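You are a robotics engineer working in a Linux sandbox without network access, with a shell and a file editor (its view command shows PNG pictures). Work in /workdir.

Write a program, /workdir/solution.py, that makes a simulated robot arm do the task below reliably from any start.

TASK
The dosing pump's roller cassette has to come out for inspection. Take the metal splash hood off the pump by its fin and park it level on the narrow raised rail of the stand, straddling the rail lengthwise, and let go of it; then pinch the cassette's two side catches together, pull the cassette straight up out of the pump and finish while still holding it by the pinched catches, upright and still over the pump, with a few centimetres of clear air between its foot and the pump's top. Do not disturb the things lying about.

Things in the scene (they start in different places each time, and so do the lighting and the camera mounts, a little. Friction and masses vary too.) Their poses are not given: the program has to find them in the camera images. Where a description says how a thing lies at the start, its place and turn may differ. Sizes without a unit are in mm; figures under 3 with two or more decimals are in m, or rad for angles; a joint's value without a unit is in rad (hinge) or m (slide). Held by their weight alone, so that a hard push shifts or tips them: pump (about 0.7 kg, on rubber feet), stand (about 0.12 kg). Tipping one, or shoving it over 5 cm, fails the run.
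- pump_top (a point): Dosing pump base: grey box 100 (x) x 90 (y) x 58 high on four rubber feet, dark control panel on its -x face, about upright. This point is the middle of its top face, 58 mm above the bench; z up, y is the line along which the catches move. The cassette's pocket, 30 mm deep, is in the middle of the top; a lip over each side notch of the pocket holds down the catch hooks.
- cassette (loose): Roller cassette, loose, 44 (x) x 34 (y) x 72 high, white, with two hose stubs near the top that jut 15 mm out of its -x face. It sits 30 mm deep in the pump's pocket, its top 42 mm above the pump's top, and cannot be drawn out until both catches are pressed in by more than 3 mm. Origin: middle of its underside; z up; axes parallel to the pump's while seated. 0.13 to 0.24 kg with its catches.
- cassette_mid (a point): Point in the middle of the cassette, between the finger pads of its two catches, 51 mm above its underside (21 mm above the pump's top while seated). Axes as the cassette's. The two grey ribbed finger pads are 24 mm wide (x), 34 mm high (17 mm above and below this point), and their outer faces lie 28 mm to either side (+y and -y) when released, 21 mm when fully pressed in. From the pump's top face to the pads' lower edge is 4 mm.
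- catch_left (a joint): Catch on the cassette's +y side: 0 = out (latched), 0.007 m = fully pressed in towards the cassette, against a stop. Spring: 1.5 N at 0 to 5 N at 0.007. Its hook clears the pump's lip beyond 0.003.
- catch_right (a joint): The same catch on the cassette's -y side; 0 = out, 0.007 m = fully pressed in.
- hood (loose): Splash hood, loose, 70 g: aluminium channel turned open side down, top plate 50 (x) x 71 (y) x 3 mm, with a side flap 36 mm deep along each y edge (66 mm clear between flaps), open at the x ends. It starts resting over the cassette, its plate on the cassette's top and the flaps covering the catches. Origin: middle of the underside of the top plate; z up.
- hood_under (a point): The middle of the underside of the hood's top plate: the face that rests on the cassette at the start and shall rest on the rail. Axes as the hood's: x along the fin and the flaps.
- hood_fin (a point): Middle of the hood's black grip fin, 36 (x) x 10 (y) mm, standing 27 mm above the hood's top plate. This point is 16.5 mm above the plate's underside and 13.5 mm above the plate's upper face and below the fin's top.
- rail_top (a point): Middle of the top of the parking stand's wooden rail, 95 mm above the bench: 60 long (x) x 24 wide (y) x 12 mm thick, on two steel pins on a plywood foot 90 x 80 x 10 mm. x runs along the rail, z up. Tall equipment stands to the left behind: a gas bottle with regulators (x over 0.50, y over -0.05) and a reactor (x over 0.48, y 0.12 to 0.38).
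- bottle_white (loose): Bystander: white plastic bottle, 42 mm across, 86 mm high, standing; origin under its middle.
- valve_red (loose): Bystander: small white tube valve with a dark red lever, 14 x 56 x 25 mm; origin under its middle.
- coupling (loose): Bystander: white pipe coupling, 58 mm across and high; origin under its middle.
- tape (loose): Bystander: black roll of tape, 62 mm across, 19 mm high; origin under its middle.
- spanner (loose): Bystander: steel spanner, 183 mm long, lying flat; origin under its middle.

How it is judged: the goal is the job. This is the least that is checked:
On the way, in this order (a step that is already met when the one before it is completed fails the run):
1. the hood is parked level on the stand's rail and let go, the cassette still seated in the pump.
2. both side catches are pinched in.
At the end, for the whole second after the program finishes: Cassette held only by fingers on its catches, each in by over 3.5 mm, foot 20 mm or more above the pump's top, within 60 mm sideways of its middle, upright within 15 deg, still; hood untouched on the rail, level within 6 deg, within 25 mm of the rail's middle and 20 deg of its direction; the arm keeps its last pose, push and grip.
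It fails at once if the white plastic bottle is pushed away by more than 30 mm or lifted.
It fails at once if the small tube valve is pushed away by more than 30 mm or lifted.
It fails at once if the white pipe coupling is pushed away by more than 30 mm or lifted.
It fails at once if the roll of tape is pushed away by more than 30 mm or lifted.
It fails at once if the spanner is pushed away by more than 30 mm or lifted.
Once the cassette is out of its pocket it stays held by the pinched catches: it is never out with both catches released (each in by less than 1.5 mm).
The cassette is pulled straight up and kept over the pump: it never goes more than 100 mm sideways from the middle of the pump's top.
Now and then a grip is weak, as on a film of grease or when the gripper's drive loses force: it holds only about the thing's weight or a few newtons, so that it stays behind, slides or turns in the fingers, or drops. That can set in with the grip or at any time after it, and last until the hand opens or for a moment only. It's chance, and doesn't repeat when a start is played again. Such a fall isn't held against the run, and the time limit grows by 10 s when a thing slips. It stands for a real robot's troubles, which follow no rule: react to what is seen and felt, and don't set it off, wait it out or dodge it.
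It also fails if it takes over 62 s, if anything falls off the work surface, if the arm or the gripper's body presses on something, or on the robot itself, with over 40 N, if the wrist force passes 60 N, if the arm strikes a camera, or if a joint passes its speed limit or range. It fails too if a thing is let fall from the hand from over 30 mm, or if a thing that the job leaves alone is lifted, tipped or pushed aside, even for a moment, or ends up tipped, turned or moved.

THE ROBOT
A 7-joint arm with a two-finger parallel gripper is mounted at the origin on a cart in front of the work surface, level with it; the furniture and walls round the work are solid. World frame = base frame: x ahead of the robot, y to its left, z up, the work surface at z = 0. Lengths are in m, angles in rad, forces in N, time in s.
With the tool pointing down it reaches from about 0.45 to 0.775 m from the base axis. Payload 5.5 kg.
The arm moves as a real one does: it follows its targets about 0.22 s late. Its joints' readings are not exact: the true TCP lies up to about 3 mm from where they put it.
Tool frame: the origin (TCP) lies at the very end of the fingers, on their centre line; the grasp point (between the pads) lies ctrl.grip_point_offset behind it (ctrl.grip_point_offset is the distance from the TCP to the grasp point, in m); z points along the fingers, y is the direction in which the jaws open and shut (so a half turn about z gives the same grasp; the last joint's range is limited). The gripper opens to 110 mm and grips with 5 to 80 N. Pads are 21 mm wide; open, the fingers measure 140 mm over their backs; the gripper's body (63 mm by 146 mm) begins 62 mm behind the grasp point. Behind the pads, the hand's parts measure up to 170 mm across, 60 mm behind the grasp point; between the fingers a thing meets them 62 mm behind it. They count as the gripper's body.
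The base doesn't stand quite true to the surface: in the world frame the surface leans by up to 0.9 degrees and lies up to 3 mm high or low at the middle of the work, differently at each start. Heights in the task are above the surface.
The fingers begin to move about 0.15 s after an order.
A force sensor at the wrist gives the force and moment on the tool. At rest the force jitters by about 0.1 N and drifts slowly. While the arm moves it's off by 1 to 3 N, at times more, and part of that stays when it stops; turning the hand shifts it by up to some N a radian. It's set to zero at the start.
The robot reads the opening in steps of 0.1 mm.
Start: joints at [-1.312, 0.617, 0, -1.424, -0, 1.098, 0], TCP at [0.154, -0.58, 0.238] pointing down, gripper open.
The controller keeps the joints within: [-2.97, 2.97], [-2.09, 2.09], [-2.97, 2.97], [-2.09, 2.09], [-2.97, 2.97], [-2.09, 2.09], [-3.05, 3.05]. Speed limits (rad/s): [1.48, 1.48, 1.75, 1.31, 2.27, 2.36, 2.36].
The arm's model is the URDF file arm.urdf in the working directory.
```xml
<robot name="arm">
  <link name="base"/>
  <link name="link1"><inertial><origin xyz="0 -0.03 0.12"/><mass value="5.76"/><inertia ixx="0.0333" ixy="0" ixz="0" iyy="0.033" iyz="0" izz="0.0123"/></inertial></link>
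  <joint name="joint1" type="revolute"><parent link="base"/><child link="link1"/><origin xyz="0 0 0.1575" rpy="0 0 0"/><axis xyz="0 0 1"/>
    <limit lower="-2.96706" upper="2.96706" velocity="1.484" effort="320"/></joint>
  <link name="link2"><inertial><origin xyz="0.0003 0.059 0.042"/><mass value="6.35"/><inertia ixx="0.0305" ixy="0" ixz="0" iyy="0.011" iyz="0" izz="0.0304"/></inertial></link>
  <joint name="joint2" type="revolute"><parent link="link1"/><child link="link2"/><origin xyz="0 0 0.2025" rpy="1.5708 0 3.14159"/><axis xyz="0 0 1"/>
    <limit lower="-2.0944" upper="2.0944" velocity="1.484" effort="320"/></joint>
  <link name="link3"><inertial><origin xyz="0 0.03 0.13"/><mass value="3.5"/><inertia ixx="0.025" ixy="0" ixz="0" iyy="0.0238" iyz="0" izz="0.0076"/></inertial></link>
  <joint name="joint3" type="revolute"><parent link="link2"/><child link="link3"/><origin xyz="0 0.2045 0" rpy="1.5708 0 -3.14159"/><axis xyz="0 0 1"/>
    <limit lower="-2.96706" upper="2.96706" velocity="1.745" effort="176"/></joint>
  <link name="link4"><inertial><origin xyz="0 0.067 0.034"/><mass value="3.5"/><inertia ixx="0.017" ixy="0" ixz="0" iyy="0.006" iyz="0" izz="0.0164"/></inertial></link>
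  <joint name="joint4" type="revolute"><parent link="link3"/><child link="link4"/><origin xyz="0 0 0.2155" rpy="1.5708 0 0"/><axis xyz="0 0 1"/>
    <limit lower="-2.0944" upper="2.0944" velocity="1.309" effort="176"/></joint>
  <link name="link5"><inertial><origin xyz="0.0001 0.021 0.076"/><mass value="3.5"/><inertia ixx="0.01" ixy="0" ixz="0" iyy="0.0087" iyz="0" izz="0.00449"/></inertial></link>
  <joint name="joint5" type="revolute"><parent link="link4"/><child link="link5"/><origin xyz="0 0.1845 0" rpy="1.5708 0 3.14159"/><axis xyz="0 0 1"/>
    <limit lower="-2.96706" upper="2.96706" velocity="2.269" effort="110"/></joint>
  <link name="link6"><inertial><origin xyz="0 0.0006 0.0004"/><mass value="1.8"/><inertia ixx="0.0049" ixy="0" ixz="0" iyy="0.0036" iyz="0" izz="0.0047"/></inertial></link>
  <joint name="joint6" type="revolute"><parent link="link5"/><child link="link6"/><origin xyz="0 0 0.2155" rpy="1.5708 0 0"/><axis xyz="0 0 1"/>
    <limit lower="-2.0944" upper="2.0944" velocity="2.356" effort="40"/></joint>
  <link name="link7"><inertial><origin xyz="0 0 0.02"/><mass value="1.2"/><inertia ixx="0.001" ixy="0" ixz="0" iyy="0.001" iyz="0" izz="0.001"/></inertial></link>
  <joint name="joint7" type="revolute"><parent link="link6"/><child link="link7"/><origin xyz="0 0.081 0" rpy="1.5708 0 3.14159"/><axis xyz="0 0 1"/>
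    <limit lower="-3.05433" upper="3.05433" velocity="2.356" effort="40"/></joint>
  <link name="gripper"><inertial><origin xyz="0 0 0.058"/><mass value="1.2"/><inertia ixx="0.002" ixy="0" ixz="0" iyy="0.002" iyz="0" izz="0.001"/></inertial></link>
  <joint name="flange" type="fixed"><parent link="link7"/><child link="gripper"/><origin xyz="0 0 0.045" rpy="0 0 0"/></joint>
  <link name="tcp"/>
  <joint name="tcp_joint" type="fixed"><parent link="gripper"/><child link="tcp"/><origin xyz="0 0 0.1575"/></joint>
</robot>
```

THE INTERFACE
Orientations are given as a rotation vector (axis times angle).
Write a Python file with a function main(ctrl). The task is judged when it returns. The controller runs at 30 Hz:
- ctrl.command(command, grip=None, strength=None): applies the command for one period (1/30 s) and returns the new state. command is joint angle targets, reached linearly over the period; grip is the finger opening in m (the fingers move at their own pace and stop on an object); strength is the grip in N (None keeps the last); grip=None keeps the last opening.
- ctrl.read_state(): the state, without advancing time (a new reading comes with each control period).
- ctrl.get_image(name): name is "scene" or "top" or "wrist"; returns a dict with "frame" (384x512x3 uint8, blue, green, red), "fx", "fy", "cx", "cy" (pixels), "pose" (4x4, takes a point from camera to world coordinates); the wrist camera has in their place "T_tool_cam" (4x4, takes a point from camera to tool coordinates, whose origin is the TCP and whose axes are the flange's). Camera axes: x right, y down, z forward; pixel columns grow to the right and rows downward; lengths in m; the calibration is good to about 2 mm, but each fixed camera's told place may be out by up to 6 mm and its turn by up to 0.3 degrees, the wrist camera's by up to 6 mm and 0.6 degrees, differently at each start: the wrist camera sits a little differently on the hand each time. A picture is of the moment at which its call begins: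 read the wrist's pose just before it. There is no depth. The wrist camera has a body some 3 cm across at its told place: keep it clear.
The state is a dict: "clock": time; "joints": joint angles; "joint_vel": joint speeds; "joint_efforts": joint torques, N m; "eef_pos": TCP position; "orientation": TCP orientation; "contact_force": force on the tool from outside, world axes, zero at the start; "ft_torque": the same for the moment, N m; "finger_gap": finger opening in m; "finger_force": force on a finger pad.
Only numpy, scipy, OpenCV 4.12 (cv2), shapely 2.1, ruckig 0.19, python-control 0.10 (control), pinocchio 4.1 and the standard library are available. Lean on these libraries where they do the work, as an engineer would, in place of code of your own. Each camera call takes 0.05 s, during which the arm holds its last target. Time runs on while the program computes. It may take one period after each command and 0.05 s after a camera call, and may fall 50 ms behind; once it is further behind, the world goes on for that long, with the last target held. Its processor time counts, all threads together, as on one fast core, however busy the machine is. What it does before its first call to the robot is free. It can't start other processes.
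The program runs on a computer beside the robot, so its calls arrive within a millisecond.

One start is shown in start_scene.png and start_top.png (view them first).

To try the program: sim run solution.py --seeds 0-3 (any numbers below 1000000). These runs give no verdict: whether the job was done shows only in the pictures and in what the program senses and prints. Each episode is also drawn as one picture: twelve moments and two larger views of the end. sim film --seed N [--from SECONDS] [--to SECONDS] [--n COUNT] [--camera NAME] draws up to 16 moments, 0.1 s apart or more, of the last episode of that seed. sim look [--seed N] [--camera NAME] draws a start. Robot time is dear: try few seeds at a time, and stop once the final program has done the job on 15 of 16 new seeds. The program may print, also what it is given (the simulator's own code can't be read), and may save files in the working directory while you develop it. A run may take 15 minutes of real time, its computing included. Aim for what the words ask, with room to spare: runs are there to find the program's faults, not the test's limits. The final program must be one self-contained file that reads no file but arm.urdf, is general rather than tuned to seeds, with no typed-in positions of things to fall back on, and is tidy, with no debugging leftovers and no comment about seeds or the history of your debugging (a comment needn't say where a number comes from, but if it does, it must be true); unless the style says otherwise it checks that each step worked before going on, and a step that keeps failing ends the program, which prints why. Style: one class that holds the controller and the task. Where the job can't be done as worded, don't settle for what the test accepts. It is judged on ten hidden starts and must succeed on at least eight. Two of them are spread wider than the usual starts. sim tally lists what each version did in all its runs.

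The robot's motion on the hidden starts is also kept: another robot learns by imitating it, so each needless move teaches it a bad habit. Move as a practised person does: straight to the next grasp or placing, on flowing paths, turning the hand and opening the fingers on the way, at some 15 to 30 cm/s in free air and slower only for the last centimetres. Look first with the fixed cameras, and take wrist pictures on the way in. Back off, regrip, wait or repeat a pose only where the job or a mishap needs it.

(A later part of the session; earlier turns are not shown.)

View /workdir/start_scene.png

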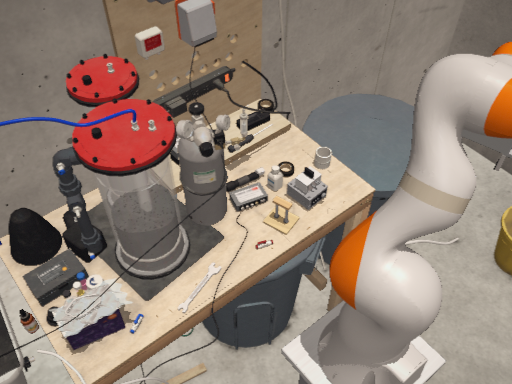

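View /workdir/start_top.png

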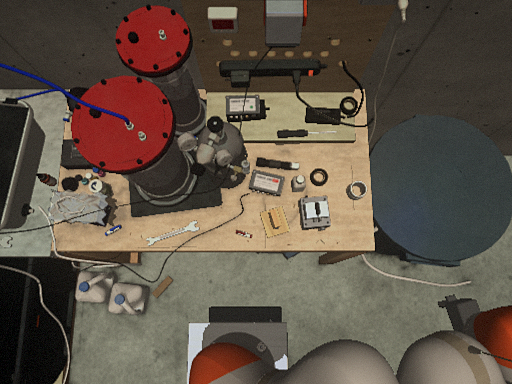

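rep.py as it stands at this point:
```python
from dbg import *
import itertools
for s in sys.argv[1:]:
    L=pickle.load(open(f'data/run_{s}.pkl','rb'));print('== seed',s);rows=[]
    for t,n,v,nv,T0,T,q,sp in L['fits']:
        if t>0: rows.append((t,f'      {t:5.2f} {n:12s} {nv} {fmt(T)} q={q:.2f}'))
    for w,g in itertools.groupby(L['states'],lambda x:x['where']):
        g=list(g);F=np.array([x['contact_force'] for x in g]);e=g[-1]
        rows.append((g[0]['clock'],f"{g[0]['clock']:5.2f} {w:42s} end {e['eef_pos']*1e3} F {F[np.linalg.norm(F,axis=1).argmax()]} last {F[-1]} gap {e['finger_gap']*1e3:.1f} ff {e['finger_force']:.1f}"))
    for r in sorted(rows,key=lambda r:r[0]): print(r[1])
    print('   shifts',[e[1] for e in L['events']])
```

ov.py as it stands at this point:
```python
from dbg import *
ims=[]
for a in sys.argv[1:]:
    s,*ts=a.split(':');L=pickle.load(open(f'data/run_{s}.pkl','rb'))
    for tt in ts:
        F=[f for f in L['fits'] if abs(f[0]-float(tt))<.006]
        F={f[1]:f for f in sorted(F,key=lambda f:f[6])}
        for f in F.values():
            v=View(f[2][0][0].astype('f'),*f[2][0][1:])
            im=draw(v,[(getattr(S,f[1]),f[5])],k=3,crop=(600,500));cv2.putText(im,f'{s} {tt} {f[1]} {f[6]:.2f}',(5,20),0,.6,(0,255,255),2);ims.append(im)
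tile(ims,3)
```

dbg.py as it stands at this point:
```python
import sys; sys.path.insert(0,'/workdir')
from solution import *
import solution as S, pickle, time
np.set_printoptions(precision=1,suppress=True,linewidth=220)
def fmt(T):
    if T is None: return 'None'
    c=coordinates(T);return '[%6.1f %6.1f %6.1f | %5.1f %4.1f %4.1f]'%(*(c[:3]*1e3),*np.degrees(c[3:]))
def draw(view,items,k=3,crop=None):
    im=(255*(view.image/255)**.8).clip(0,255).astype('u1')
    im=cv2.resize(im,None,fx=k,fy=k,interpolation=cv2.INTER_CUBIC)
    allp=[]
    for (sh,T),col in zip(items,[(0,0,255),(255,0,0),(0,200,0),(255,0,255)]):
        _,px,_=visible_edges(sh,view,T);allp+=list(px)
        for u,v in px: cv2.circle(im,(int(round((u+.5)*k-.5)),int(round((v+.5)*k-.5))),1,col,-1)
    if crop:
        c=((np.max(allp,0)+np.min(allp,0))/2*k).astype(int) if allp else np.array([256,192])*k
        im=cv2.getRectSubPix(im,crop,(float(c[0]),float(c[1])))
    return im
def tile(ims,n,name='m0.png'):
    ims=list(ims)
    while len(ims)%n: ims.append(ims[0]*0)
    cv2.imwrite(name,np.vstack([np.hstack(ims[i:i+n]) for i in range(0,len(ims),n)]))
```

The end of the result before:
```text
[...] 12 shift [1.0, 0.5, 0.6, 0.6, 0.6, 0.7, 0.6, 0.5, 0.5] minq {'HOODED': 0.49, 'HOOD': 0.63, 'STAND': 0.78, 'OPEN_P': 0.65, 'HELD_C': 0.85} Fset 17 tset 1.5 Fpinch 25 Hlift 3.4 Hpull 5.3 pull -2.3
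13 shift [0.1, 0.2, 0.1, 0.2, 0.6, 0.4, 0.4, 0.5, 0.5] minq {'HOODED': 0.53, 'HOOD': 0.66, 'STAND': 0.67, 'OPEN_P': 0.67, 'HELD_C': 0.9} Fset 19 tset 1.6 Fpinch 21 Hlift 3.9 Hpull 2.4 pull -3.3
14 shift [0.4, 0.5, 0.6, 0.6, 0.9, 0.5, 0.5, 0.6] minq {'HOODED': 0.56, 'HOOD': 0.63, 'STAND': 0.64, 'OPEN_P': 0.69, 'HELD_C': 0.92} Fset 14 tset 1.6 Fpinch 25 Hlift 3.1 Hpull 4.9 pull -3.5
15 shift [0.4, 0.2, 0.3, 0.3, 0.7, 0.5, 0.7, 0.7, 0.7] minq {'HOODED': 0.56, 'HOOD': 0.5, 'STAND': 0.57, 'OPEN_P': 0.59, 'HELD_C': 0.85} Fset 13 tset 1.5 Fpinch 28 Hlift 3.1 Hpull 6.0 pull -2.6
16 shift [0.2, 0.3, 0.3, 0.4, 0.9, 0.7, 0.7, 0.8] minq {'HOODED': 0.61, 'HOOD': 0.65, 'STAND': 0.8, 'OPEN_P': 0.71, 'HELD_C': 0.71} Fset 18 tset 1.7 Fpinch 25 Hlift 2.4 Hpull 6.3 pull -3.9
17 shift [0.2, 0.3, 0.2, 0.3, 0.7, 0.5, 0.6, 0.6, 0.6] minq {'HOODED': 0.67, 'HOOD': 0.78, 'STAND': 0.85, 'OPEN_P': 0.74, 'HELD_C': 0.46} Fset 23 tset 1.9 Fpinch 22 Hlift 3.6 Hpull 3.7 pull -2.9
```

```bash
cd /workdir; python3 rep.py 11; python3 rep.py 17 15 | grep -E 'HELD|HOOD '
```

```text
== seed 11
 0.33 park_hood/grasp_hood/advance               end [ 494.1 -383.6  148.8] F [2.7 1.6 0.8] last [ 1.1 -0.3  0.2] gap 40.0 ff 0.0
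       1.67 HOODED_PUMP  1 [ 495.8 -382.1   -0.1 |  -2.3  0.1  0.2] q=0.52
       1.67 HOOD         1 [ 496.1 -381.9   98.8 |  -2.3  0.2  0.3] q=0.52
       1.88 HOOD         2 [ 497.4 -381.7   98.9 |  -4.3  0.3  0.4] q=0.41
       2.33 HOOD         3 [ 496.5 -381.5   98.0 |  -2.9  0.3  0.6] q=0.55
 2.42 park_hood/grasp_hood/arrive                end [ 496.6 -381.6  110.1] F [ 1.  -0.6  1.5] last [ 0.6 -0.4  0.4] gap 40.0 ff 0.0
 2.82 park_hood/grasp_hood/close_on              end [ 496.6 -381.6  107.3] F [-0.6  0.1  4.2] last [-0.6  0.1  4.2] gap 9.9 ff 12.0
       3.12 HOOD         1 [  -1.2   -0.0  -11.7 |   0.0  0.4  0.1] q=0.83
 3.20 park_hood/carry_hood/advance               end [ 496.4 -381.5  119.9] F [-0.7  0.3  5.4] last [ 0.5 -1.5 -0.4] gap 9.9 ff 12.0
       3.53 HOOD         1 [  -1.4   -0.0  -17.0 |   0.0  1.6  0.2] q=0.87
 3.62 park_hood/carry_hood/put_back/set_down/touches/advance end [ 496.7 -381.7  133.2] F [-0.3  1.1  6.5] last [-0.3  1.1  6.5] gap 9.9 ff 12.0
 3.68 park_hood/carry_hood/put_back/set_down/let_go end [ 496.7 -381.6  132.9] F [ 0.4 -0.1  5.1] last [0.4 0.3 0.3] gap 34.4 ff 0.0
       3.92 HOOD         1 [ 495.1 -381.1   94.6 |  -3.0  2.1  1.3] q=0.81
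 4.00 park_hood/grasp_hood/advance               end [ 496.6 -381.7  131.9] F [ 0.2 -0.3  0.9] last [ 0.2 -0.3  0.9] gap 39.9 ff 0.0
       4.17 HOOD         1 [ 495.0 -380.9   93.6 |  -3.8  0.9 -0.4] q=0.83
 4.25 park_hood/grasp_hood/arrive                end [ 495.2 -381.   106.2] F [ 1.2 -0.6  0.5] last [ 0.  -0.1 -0.5] gap 40.0 ff 0.0
 4.62 park_hood/grasp_hood/close_on              end [ 495.1 -381.   102.9] F [-0.5  0.4  4.9] last [-0.5  0.4  4.9] gap 9.9 ff 12.0
       4.92 HOOD         1 [   0.2   -0.0   -7.7 |  -0.0  0.9  0.0] q=0.87
 5.00 park_hood/carry_hood/advance               end [ 540.2 -231.7  151.3] F [-0.8  0.3  6.4] last [-0.4  1.6 -0.3] gap 9.9 ff 12.0
       5.33 HOOD         1 [   0.4    0.0   -7.6 |  -0.0  2.1  0.1] q=0.88
       5.88 HOOD         1 [   0.5   -0.1   -7.1 |   0.0  1.2 -0.0] q=0.81
       5.88 STAND        3 [ 542.4 -224.1   -5.4 | -18.6 -0.1  0.1] q=0.79
       6.13 HOOD         1 [   0.2    0.0   -7.2 |   0.0  1.9  0.1] q=0.90
       6.13 STAND        3 [ 542.3 -224.6   -4.4 | -18.7 -0.1  0.2] q=0.68
       6.48 HOOD         1 [   0.3    0.1   -7.3 |   0.0  1.3  0.1] q=0.90
       6.48 STAND        3 [ 542.1 -225.0   -4.0 | -18.8 -0.0  0.1] q=0.69
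 6.57 park_hood/set_down/touches/advance         end [ 541.7 -225.    97.2] F [-0.4  0.2  6.9] last [-0.4  0.2  6.9] gap 9.9 ff 12.0
 8.17 park_hood/set_down/let_go                  end [ 541.7 -225.    97.8] F [0.3 0.1 8.5] last [ 0.2 -0.3  0.2] gap 62.6 ff 0.0
 8.50 park_hood/advance                          end [ 541.6 -224.9  105.9] F [-0.1 -1.1 -0.5] last [-0.1 -1.1 -0.5] gap 70.0 ff 0.0
       8.83 HOOD         1 [ 542.4 -225.1   89.5 | -19.0 -1.6  0.2] q=0.85
 8.92 pull_cassette/approach_cassette/advance    end [ 497.1 -382.3  125.7] F [-1.4 -2.8  1.7] last [ 0.9 -0.3  1.4] gap 70.0 ff 0.0
       9.42 OPEN_PUMP    1 [ 496.4 -383.2   -4.1 |   0.3  0.4  0.2] q=0.53
       9.63 OPEN_PUMP    2 [ 495.7 -385.7   -4.9 |   0.2  0.6 -0.1] q=0.54
      10.08 OPEN_PUMP    3 [ 495.7 -385.8   -5.0 |   0.2  0.6 -0.1] q=0.44
10.17 pull_cassette/arrive                       end [ 496.  -385.7   64.2] F [ 1.2 -0.8  1. ] last [ 0.3 -0.4 -0.7] gap 70.0 ff 0.0
10.77 pull_cassette/close_on                     end [ 496.3 -385.7   62. ] F [ 0.2 -6.2 15. ] last [-1.   2.5 11.1] gap 40.4 ff 20.1
      11.03 HELD_CASSETTE 1 [   0.2    0.1  -39.1 |  -0.0  0.8 -0.1] q=0.75
11.12 pull_cassette/draw_cassette/advance        end [ 495.4 -385.8  131.6] F [-0.9  2.5 13.4] last [ 0.1 -0.2 -1.9] gap 40.0 ff 20.0
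      11.42 HELD_CASSETTE 1 [  -1.8    0.2  -38.5 |  -0.0  2.7 -0.0] q=0.95
      11.80 HELD_CASSETTE 1 [   0.8   -0.2  -40.0 |  -0.1  0.3 -0.3] q=0.84
      12.18 HELD_CASSETTE 1 [   1.0   -0.3  -39.7 |  -0.1  0.2 -0.4] q=0.88
      12.50 HELD_CASSETTE 1 [   1.0   -0.2  -39.5 |  -0.1  0.1 -0.4] q=0.84
   shifts [3.8, 0.6, 0.3, 0.5, 0.5, 1.0, 1.1, 0.9, 0.9]
       1.91 HOOD         1 [ 517.7 -356.1   92.0 | -12.5 -0.0  0.1] q=0.80
       2.12 HOOD         2 [ 516.8 -356.8   93.5 | -12.4 -0.0  0.0] q=0.80
       2.58 HOOD         3 [ 516.8 -356.5   93.2 | -12.3 -0.1 -0.1] q=0.78
       3.33 HOOD         1 [  -2.1    0.2   -8.0 |  -0.1  6.4  0.0] q=0.86
       3.71 HOOD         1 [  -2.0    0.1   -7.9 |  -0.1  6.1  0.0] q=0.88
       4.59 HOOD         1 [  -1.9    0.2   -7.5 |  -0.0  6.2  0.0] q=0.86
       4.84 HOOD         1 [  -2.0    0.1   -7.8 |  -0.1  6.1  0.1] q=0.88
       5.12 HOOD         1 [  -2.0    0.1   -7.8 |  -0.1  6.2  0.1] q=0.89
       7.34 HOOD         1 [ 474.9 -100.1   92.0 |  -4.2 -0.6  0.9] q=0.91
       9.88 HELD_CASSETTE 1 [   0.3   -0.2  -39.2 |  -0.0  0.2  0.1] q=0.81
      10.22 HELD_CASSETTE 1 [  -0.1   -0.2  -39.0 |   0.0  0.8  0.1] q=0.80
      10.57 HELD_CASSETTE 1 [   0.1   -0.1  -39.2 |   0.0  0.5  0.1] q=0.78
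      10.93 HELD_CASSETTE 1 [   0.1   -0.1  -39.3 |   0.1  0.5  0.2] q=0.71
      10.93 HELD_CASSETTE 1 [   0.1   -0.1  -39.3 |   0.1  0.5  0.2] q=0.71
      10.93 HELD_CASSETTE 1 [   8.9   -0.3  -47.1 |   0.0 -8.1  0.1] q=0.46
      11.31 HELD_CASSETTE 1 [   0.1    0.0  -39.4 |   0.1  0.5  0.2] q=0.78
      11.39 HELD_CASSETTE 1 [   0.1    0.1  -39.4 |   0.0  0.5  0.3] q=0.77
       2.28 HOOD         1 [ 476.2  -97.5   93.4 |  -1.0 -0.2  0.0] q=0.71
       2.53 HOOD         2 [ 476.6  -95.0   92.6 |   0.4 -0.1  0.2] q=0.67
       2.98 HOOD         3 [ 476.4  -95.3   93.3 |   0.7 -0.0  0.2] q=0.50
       3.70 HOOD         1 [  -4.1   -0.1   -7.6 |  -0.1  7.7 -0.0] q=0.82
       4.12 HOOD         1 [  -3.9   -0.2   -6.7 |  -0.2  8.0  0.0] q=0.81
       5.10 HOOD         1 [  -4.1   -0.1   -7.2 |  -0.2  7.8  0.1] q=0.79
       5.35 HOOD         1 [  -4.2   -0.1   -7.9 |  -0.2  7.2  0.1] q=0.82
       5.73 HOOD         1 [  -4.0   -0.0   -7.2 |  -0.1  7.7  0.1] q=0.82
       7.62 HOOD         1 [ 549.5 -387.7   86.0 | -19.3 -0.1  1.1] q=0.93
      10.32 HELD_CASSETTE 1 [  -5.6   -0.4  -40.0 |   0.0  7.1  0.0] q=0.88
      10.70 HELD_CASSETTE 1 [  -5.7   -0.5  -40.2 |   0.0  7.3 -0.0] q=0.86
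      11.05 HELD_CASSETTE 1 [  -5.5   -0.3  -40.5 |   0.1  7.0  0.1] q=0.85
      11.43 HELD_CASSETTE 1 [  -5.7    0.0  -40.8 |   0.1  7.1  0.3] q=0.85
      11.78 HELD_CASSETTE 1 [  -5.7    0.0  -40.7 |   0.1  7.1  0.3] q=0.87
      11.87 HELD_CASSETTE 1 [  -5.7   -0.0  -40.7 |   0.1  7.1  0.3] q=0.87
```

```bash
cd /workdir; python3 ov.py 11:1.67:1.88:2.33:3.12:3.53:3.92:9.63:10.08; python3 - <<'E'
from dbg import *
L=pickle.load(open('data/run_11.pkl','rb'))
for x in L['states']:
    if 3.0<x['clock']<4: print(round(x['clock'],2),x['eef_pos']*1e3,x['contact_force'],round(x['finger_gap']*1e3,1),round(x['finger_force'],1))
E
```

View /workdir/m0.png

```text
3.02 [ 496.5 -381.5  107.4] [0.4 0.1 0.4] 20.1 0.0
3.05 [ 496.5 -381.5  107.3] [0.4 1.4 1.6] 10.1 2.9
3.08 [ 496.5 -381.5  107.3] [-0.1  0.1  3.7] 9.9 12.0
3.12 [ 496.6 -381.6  107.3] [-0.6  0.1  4.2] 9.9 12.0
3.2 [ 496.6 -381.6  107.2] [-0.7  0.3  5.4] 9.9 12.0
3.23 [ 496.6 -381.6  107.2] [ 0.7 -0.3  1.7] 9.9 12.0
3.27 [ 496.5 -381.6  107.2] [ 0.3 -0.3  0.3] 10.0 7.0
3.3 [ 496.5 -381.5  107.3] [ 0.1 -0.2 -1. ] 10.0 6.2
3.33 [ 496.5 -381.5  107.7] [ 0.6 -0.1 -1.5] 10.0 6.0
3.37 [ 496.4 -381.5  108.4] [ 0.1  0.5 -1.5] 10.0 5.9
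3.4 [ 496.4 -381.5  109.6] [ 0.3  0.2 -1.9] 10.0 5.9
3.43 [ 496.4 -381.5  111.3] [ 1.1 -0.1 -1.4] 10.0 5.9
3.47 [ 496.4 -381.5  113.6] [ 0.8 -0.3 -0.7] 9.9 12.0
3.5 [ 496.4 -381.5  116.5] [ 0.1 -0.4 -1.2] 9.9 12.0
3.53 [ 496.4 -381.5  119.9] [ 0.5 -1.5 -0.4] 9.9 12.0
3.62 [ 496.6 -381.6  129.9] [ 0.7 -0.9  1. ] 9.9 12.0
3.65 [ 496.7 -381.7  133.2] [-0.3  1.1  6.5] 9.9 12.0
3.68 [ 497.  -381.9  134. ] [ 0.4 -0.1  5.1] 9.9 12.0
3.72 [ 496.9 -381.9  132.8] [-0.   0.2 -1.8] 9.9 12.0
3.75 [ 496.7 -381.7  131.7] [-0.1  0.5 -3. ] 9.9 12.0
3.78 [ 496.5 -381.6  131.5] [ 0.3  0.2 -1.5] 9.9 12.0
3.82 [ 496.5 -381.6  131.8] [ 0.6  0.1 -0.4] 11.6 0.0
3.85 [ 496.6 -381.6  132.2] [ 0.8 -0.   0.2] 19.0 0.0
3.88 [ 496.6 -381.6  132.6] [0.4 0.3 0.2] 28.8 0.0
3.92 [ 496.7 -381.6  132.9] [0.4 0.3 0.3] 34.4 0.0
```

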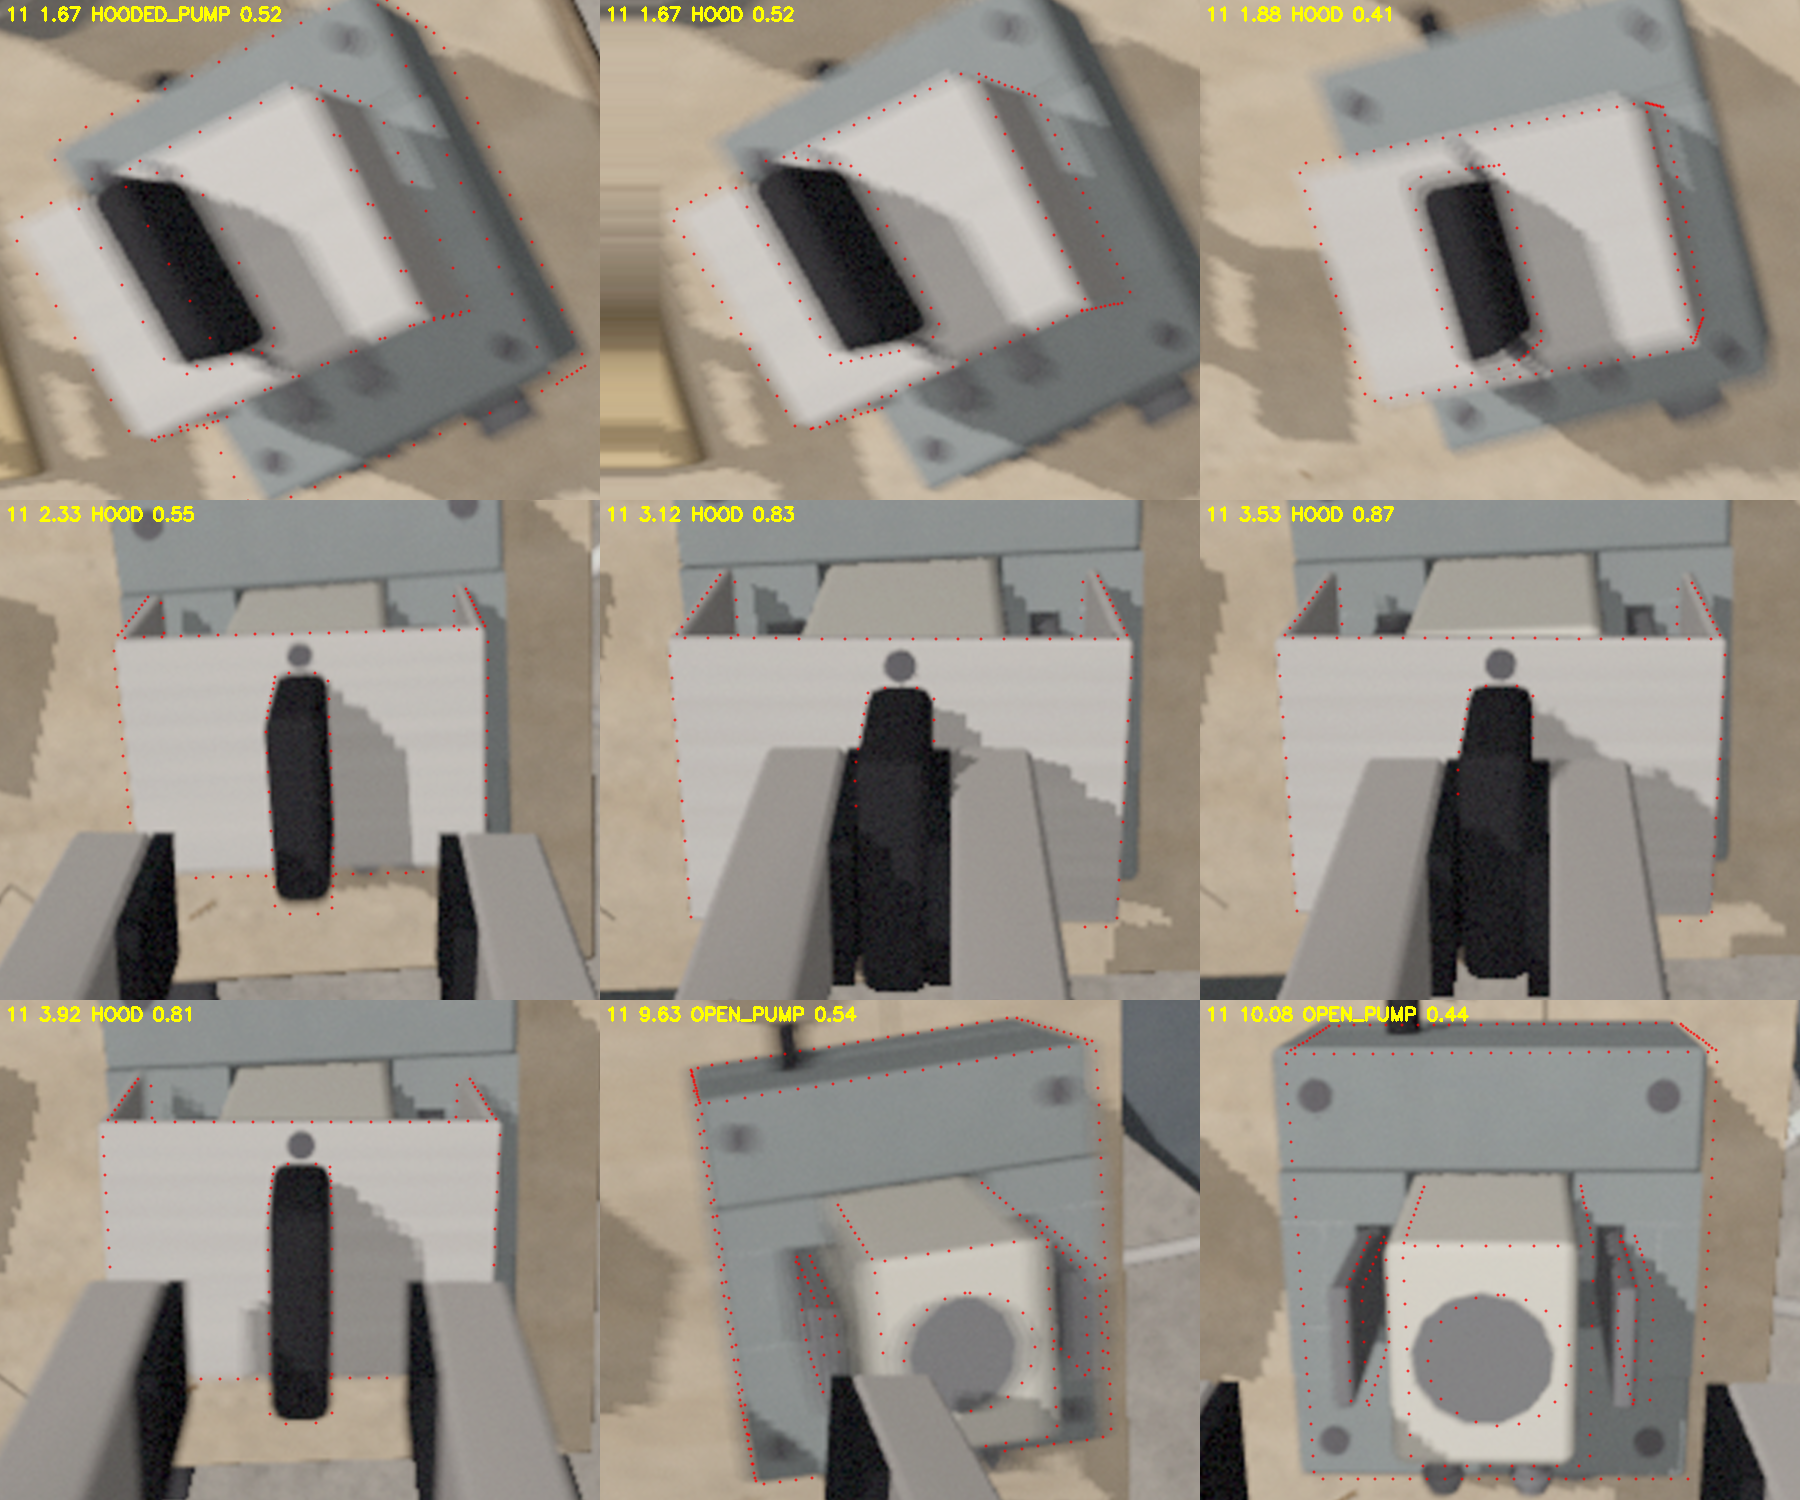

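```bash
cd /workdir; cat > t7.py <<'E'
from dbg import *
def V(f): return View(f[2][0][0].astype('f'),*f[2][0][1:])
fin=make_shape(HOOD_BOXES[:1]+rounded(rounded(HOOD_BOXES[1:2]))+HOOD_BOXES[2:],step=3.5*MM,outline_only=True)
out={}
for s in range(10,18):
    L=pickle.load(open(f'data/run_{s}.pkl','rb'));st=L['states'];F=L['fits']
    dips=[(round(x['clock'],2),round(x['finger_force'],1)) for x in st if ('carry' in x['where'] or 'touches' in x['where']) and x['finger_force']<11 or 'draw' in x['where'] and x['finger_force']<18.5]
    if dips: print(s,'dips',dips)
    at=lambda t:min(st,key=lambda x:abs(x['clock']-t))
    H=lambda t:pose(at(t)['eef_pos'],at(t)['orientation'])@TURN_OVER
    k=next(i for i,f in enumerate(F) if f[7]==AS_GRIPPED)
    for n,sh in(('hood',HOOD),('hood rounded fin',fin)):
        truth=H(F[k][0])@fit(sh,[V(F[k])],F[k][5],(.003,.001,.005,.005,.005,.005))[0]
        T,q=locate_near(sh,[V(F[k-1])],F[k-1][4],.008)
        out.setdefault(n,[]).append((*((T-truth)[[0,2],3]*1e3),q*10))
    out.setdefault('hood multi',[]).append((*((F[k-1][5]-truth)[[0,2],3]*1e3),F[k-1][6]*10))
    i=max(i for i,x in enumerate(st) if 'touches' in x['where'])
    f=[f for f in F if f[1]=='STAND'][-1];ih=[g for g in F if g[1]=='HOOD' and g[0]<=f[0]][-1][5]
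    tz=st[i]['eef_pos'][2]+ih[2,3]-.095+st[i]['contact_force'][2]/50e3
    T,q=locate_near(STAND,[V(f)],f[5],.01)
    out.setdefault('stand',[]).append(((T-f[5])[1,3]*1e3,(T[2,3]-tz)*1e3,q*10));out.setdefault('stand multi',[]).append((0,(f[5][2,3]-tz)*1e3,f[6]*10))
    f=[f for f in F if f[1]=='OPEN_PUMP'][-1];T,q=locate_near(OPEN_PUMP,[V(f)],f[4],.006)
    out.setdefault('pump-multi',[]).append((*((T-f[5])[[1,2],3]*1e3),q*10))
for n,r in out.items(): print(f'{n:17s}',*np.array(r).T)
E
python3 t7.py
```

```text
11 dips [(3.27, 7.0), (3.3, 6.2), (3.33, 6.0), (3.37, 5.9), (3.4, 5.9), (3.43, 5.9), (3.82, 0.0), (3.85, 0.0), (3.88, 0.0), (3.92, 0.0)]
hood              [-0.2  0.1 -0.5 -0.3 -0.3 -0.4 -0.5 -0.4] [-0.1 -1.5 -2.1 -0.9 -0.8 -2.8 -1.2 -1.2] [7.3 7.8 8.  9.1 8.8 7.6 9.1 8.6]
hood rounded fin  [-0.2  0.1 -0.3 -0.3 -0.2 -0.3 -0.3 -0.4] [ 0.3 -1.5 -1.2 -0.7 -0.7 -2.7 -0.8 -0.9] [8.9 8.1 7.8 9.  8.1 8.4 9.1 9.3]
hood multi        [-0.4  1.1  0.4 -0.3 -0.2  1.3 -0.5 -0.4] [-0.9  2.6 -0.9 -1.4 -1.1 -1.3 -1.9 -1.3] [8.3 5.5 6.4 7.4 6.3 5.  7.  7.8]
stand             [ 0.1  0.1 -0.4 -0.2 -0.4  0.4 -0.4  0.1] [-0.9 -2.9  0.2  0.5  3.3 -2.5 -0.5  3. ] [6.8 8.7 9.  8.8 8.9 8.1 9.2 8.3]
stand multi       [0. 0. 0. 0. 0. 0. 0. 0.] [-0.2  0.9 -0.9 -0.5 -0.4 -2.3  0.3  0.6] [8.3 6.9 8.7 7.5 6.4 5.7 8.6 8.5]
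pump-multi        [-0.9  2.6  0.7 -1.   0.4  0.   0.6 -1. ] [ 1.5  0.4  0.4  0.5  1.3 -1.7  1.1  1. ] [7.9 7.5 8.1 7.8 7.8 7.1 7.8 7.9]
```

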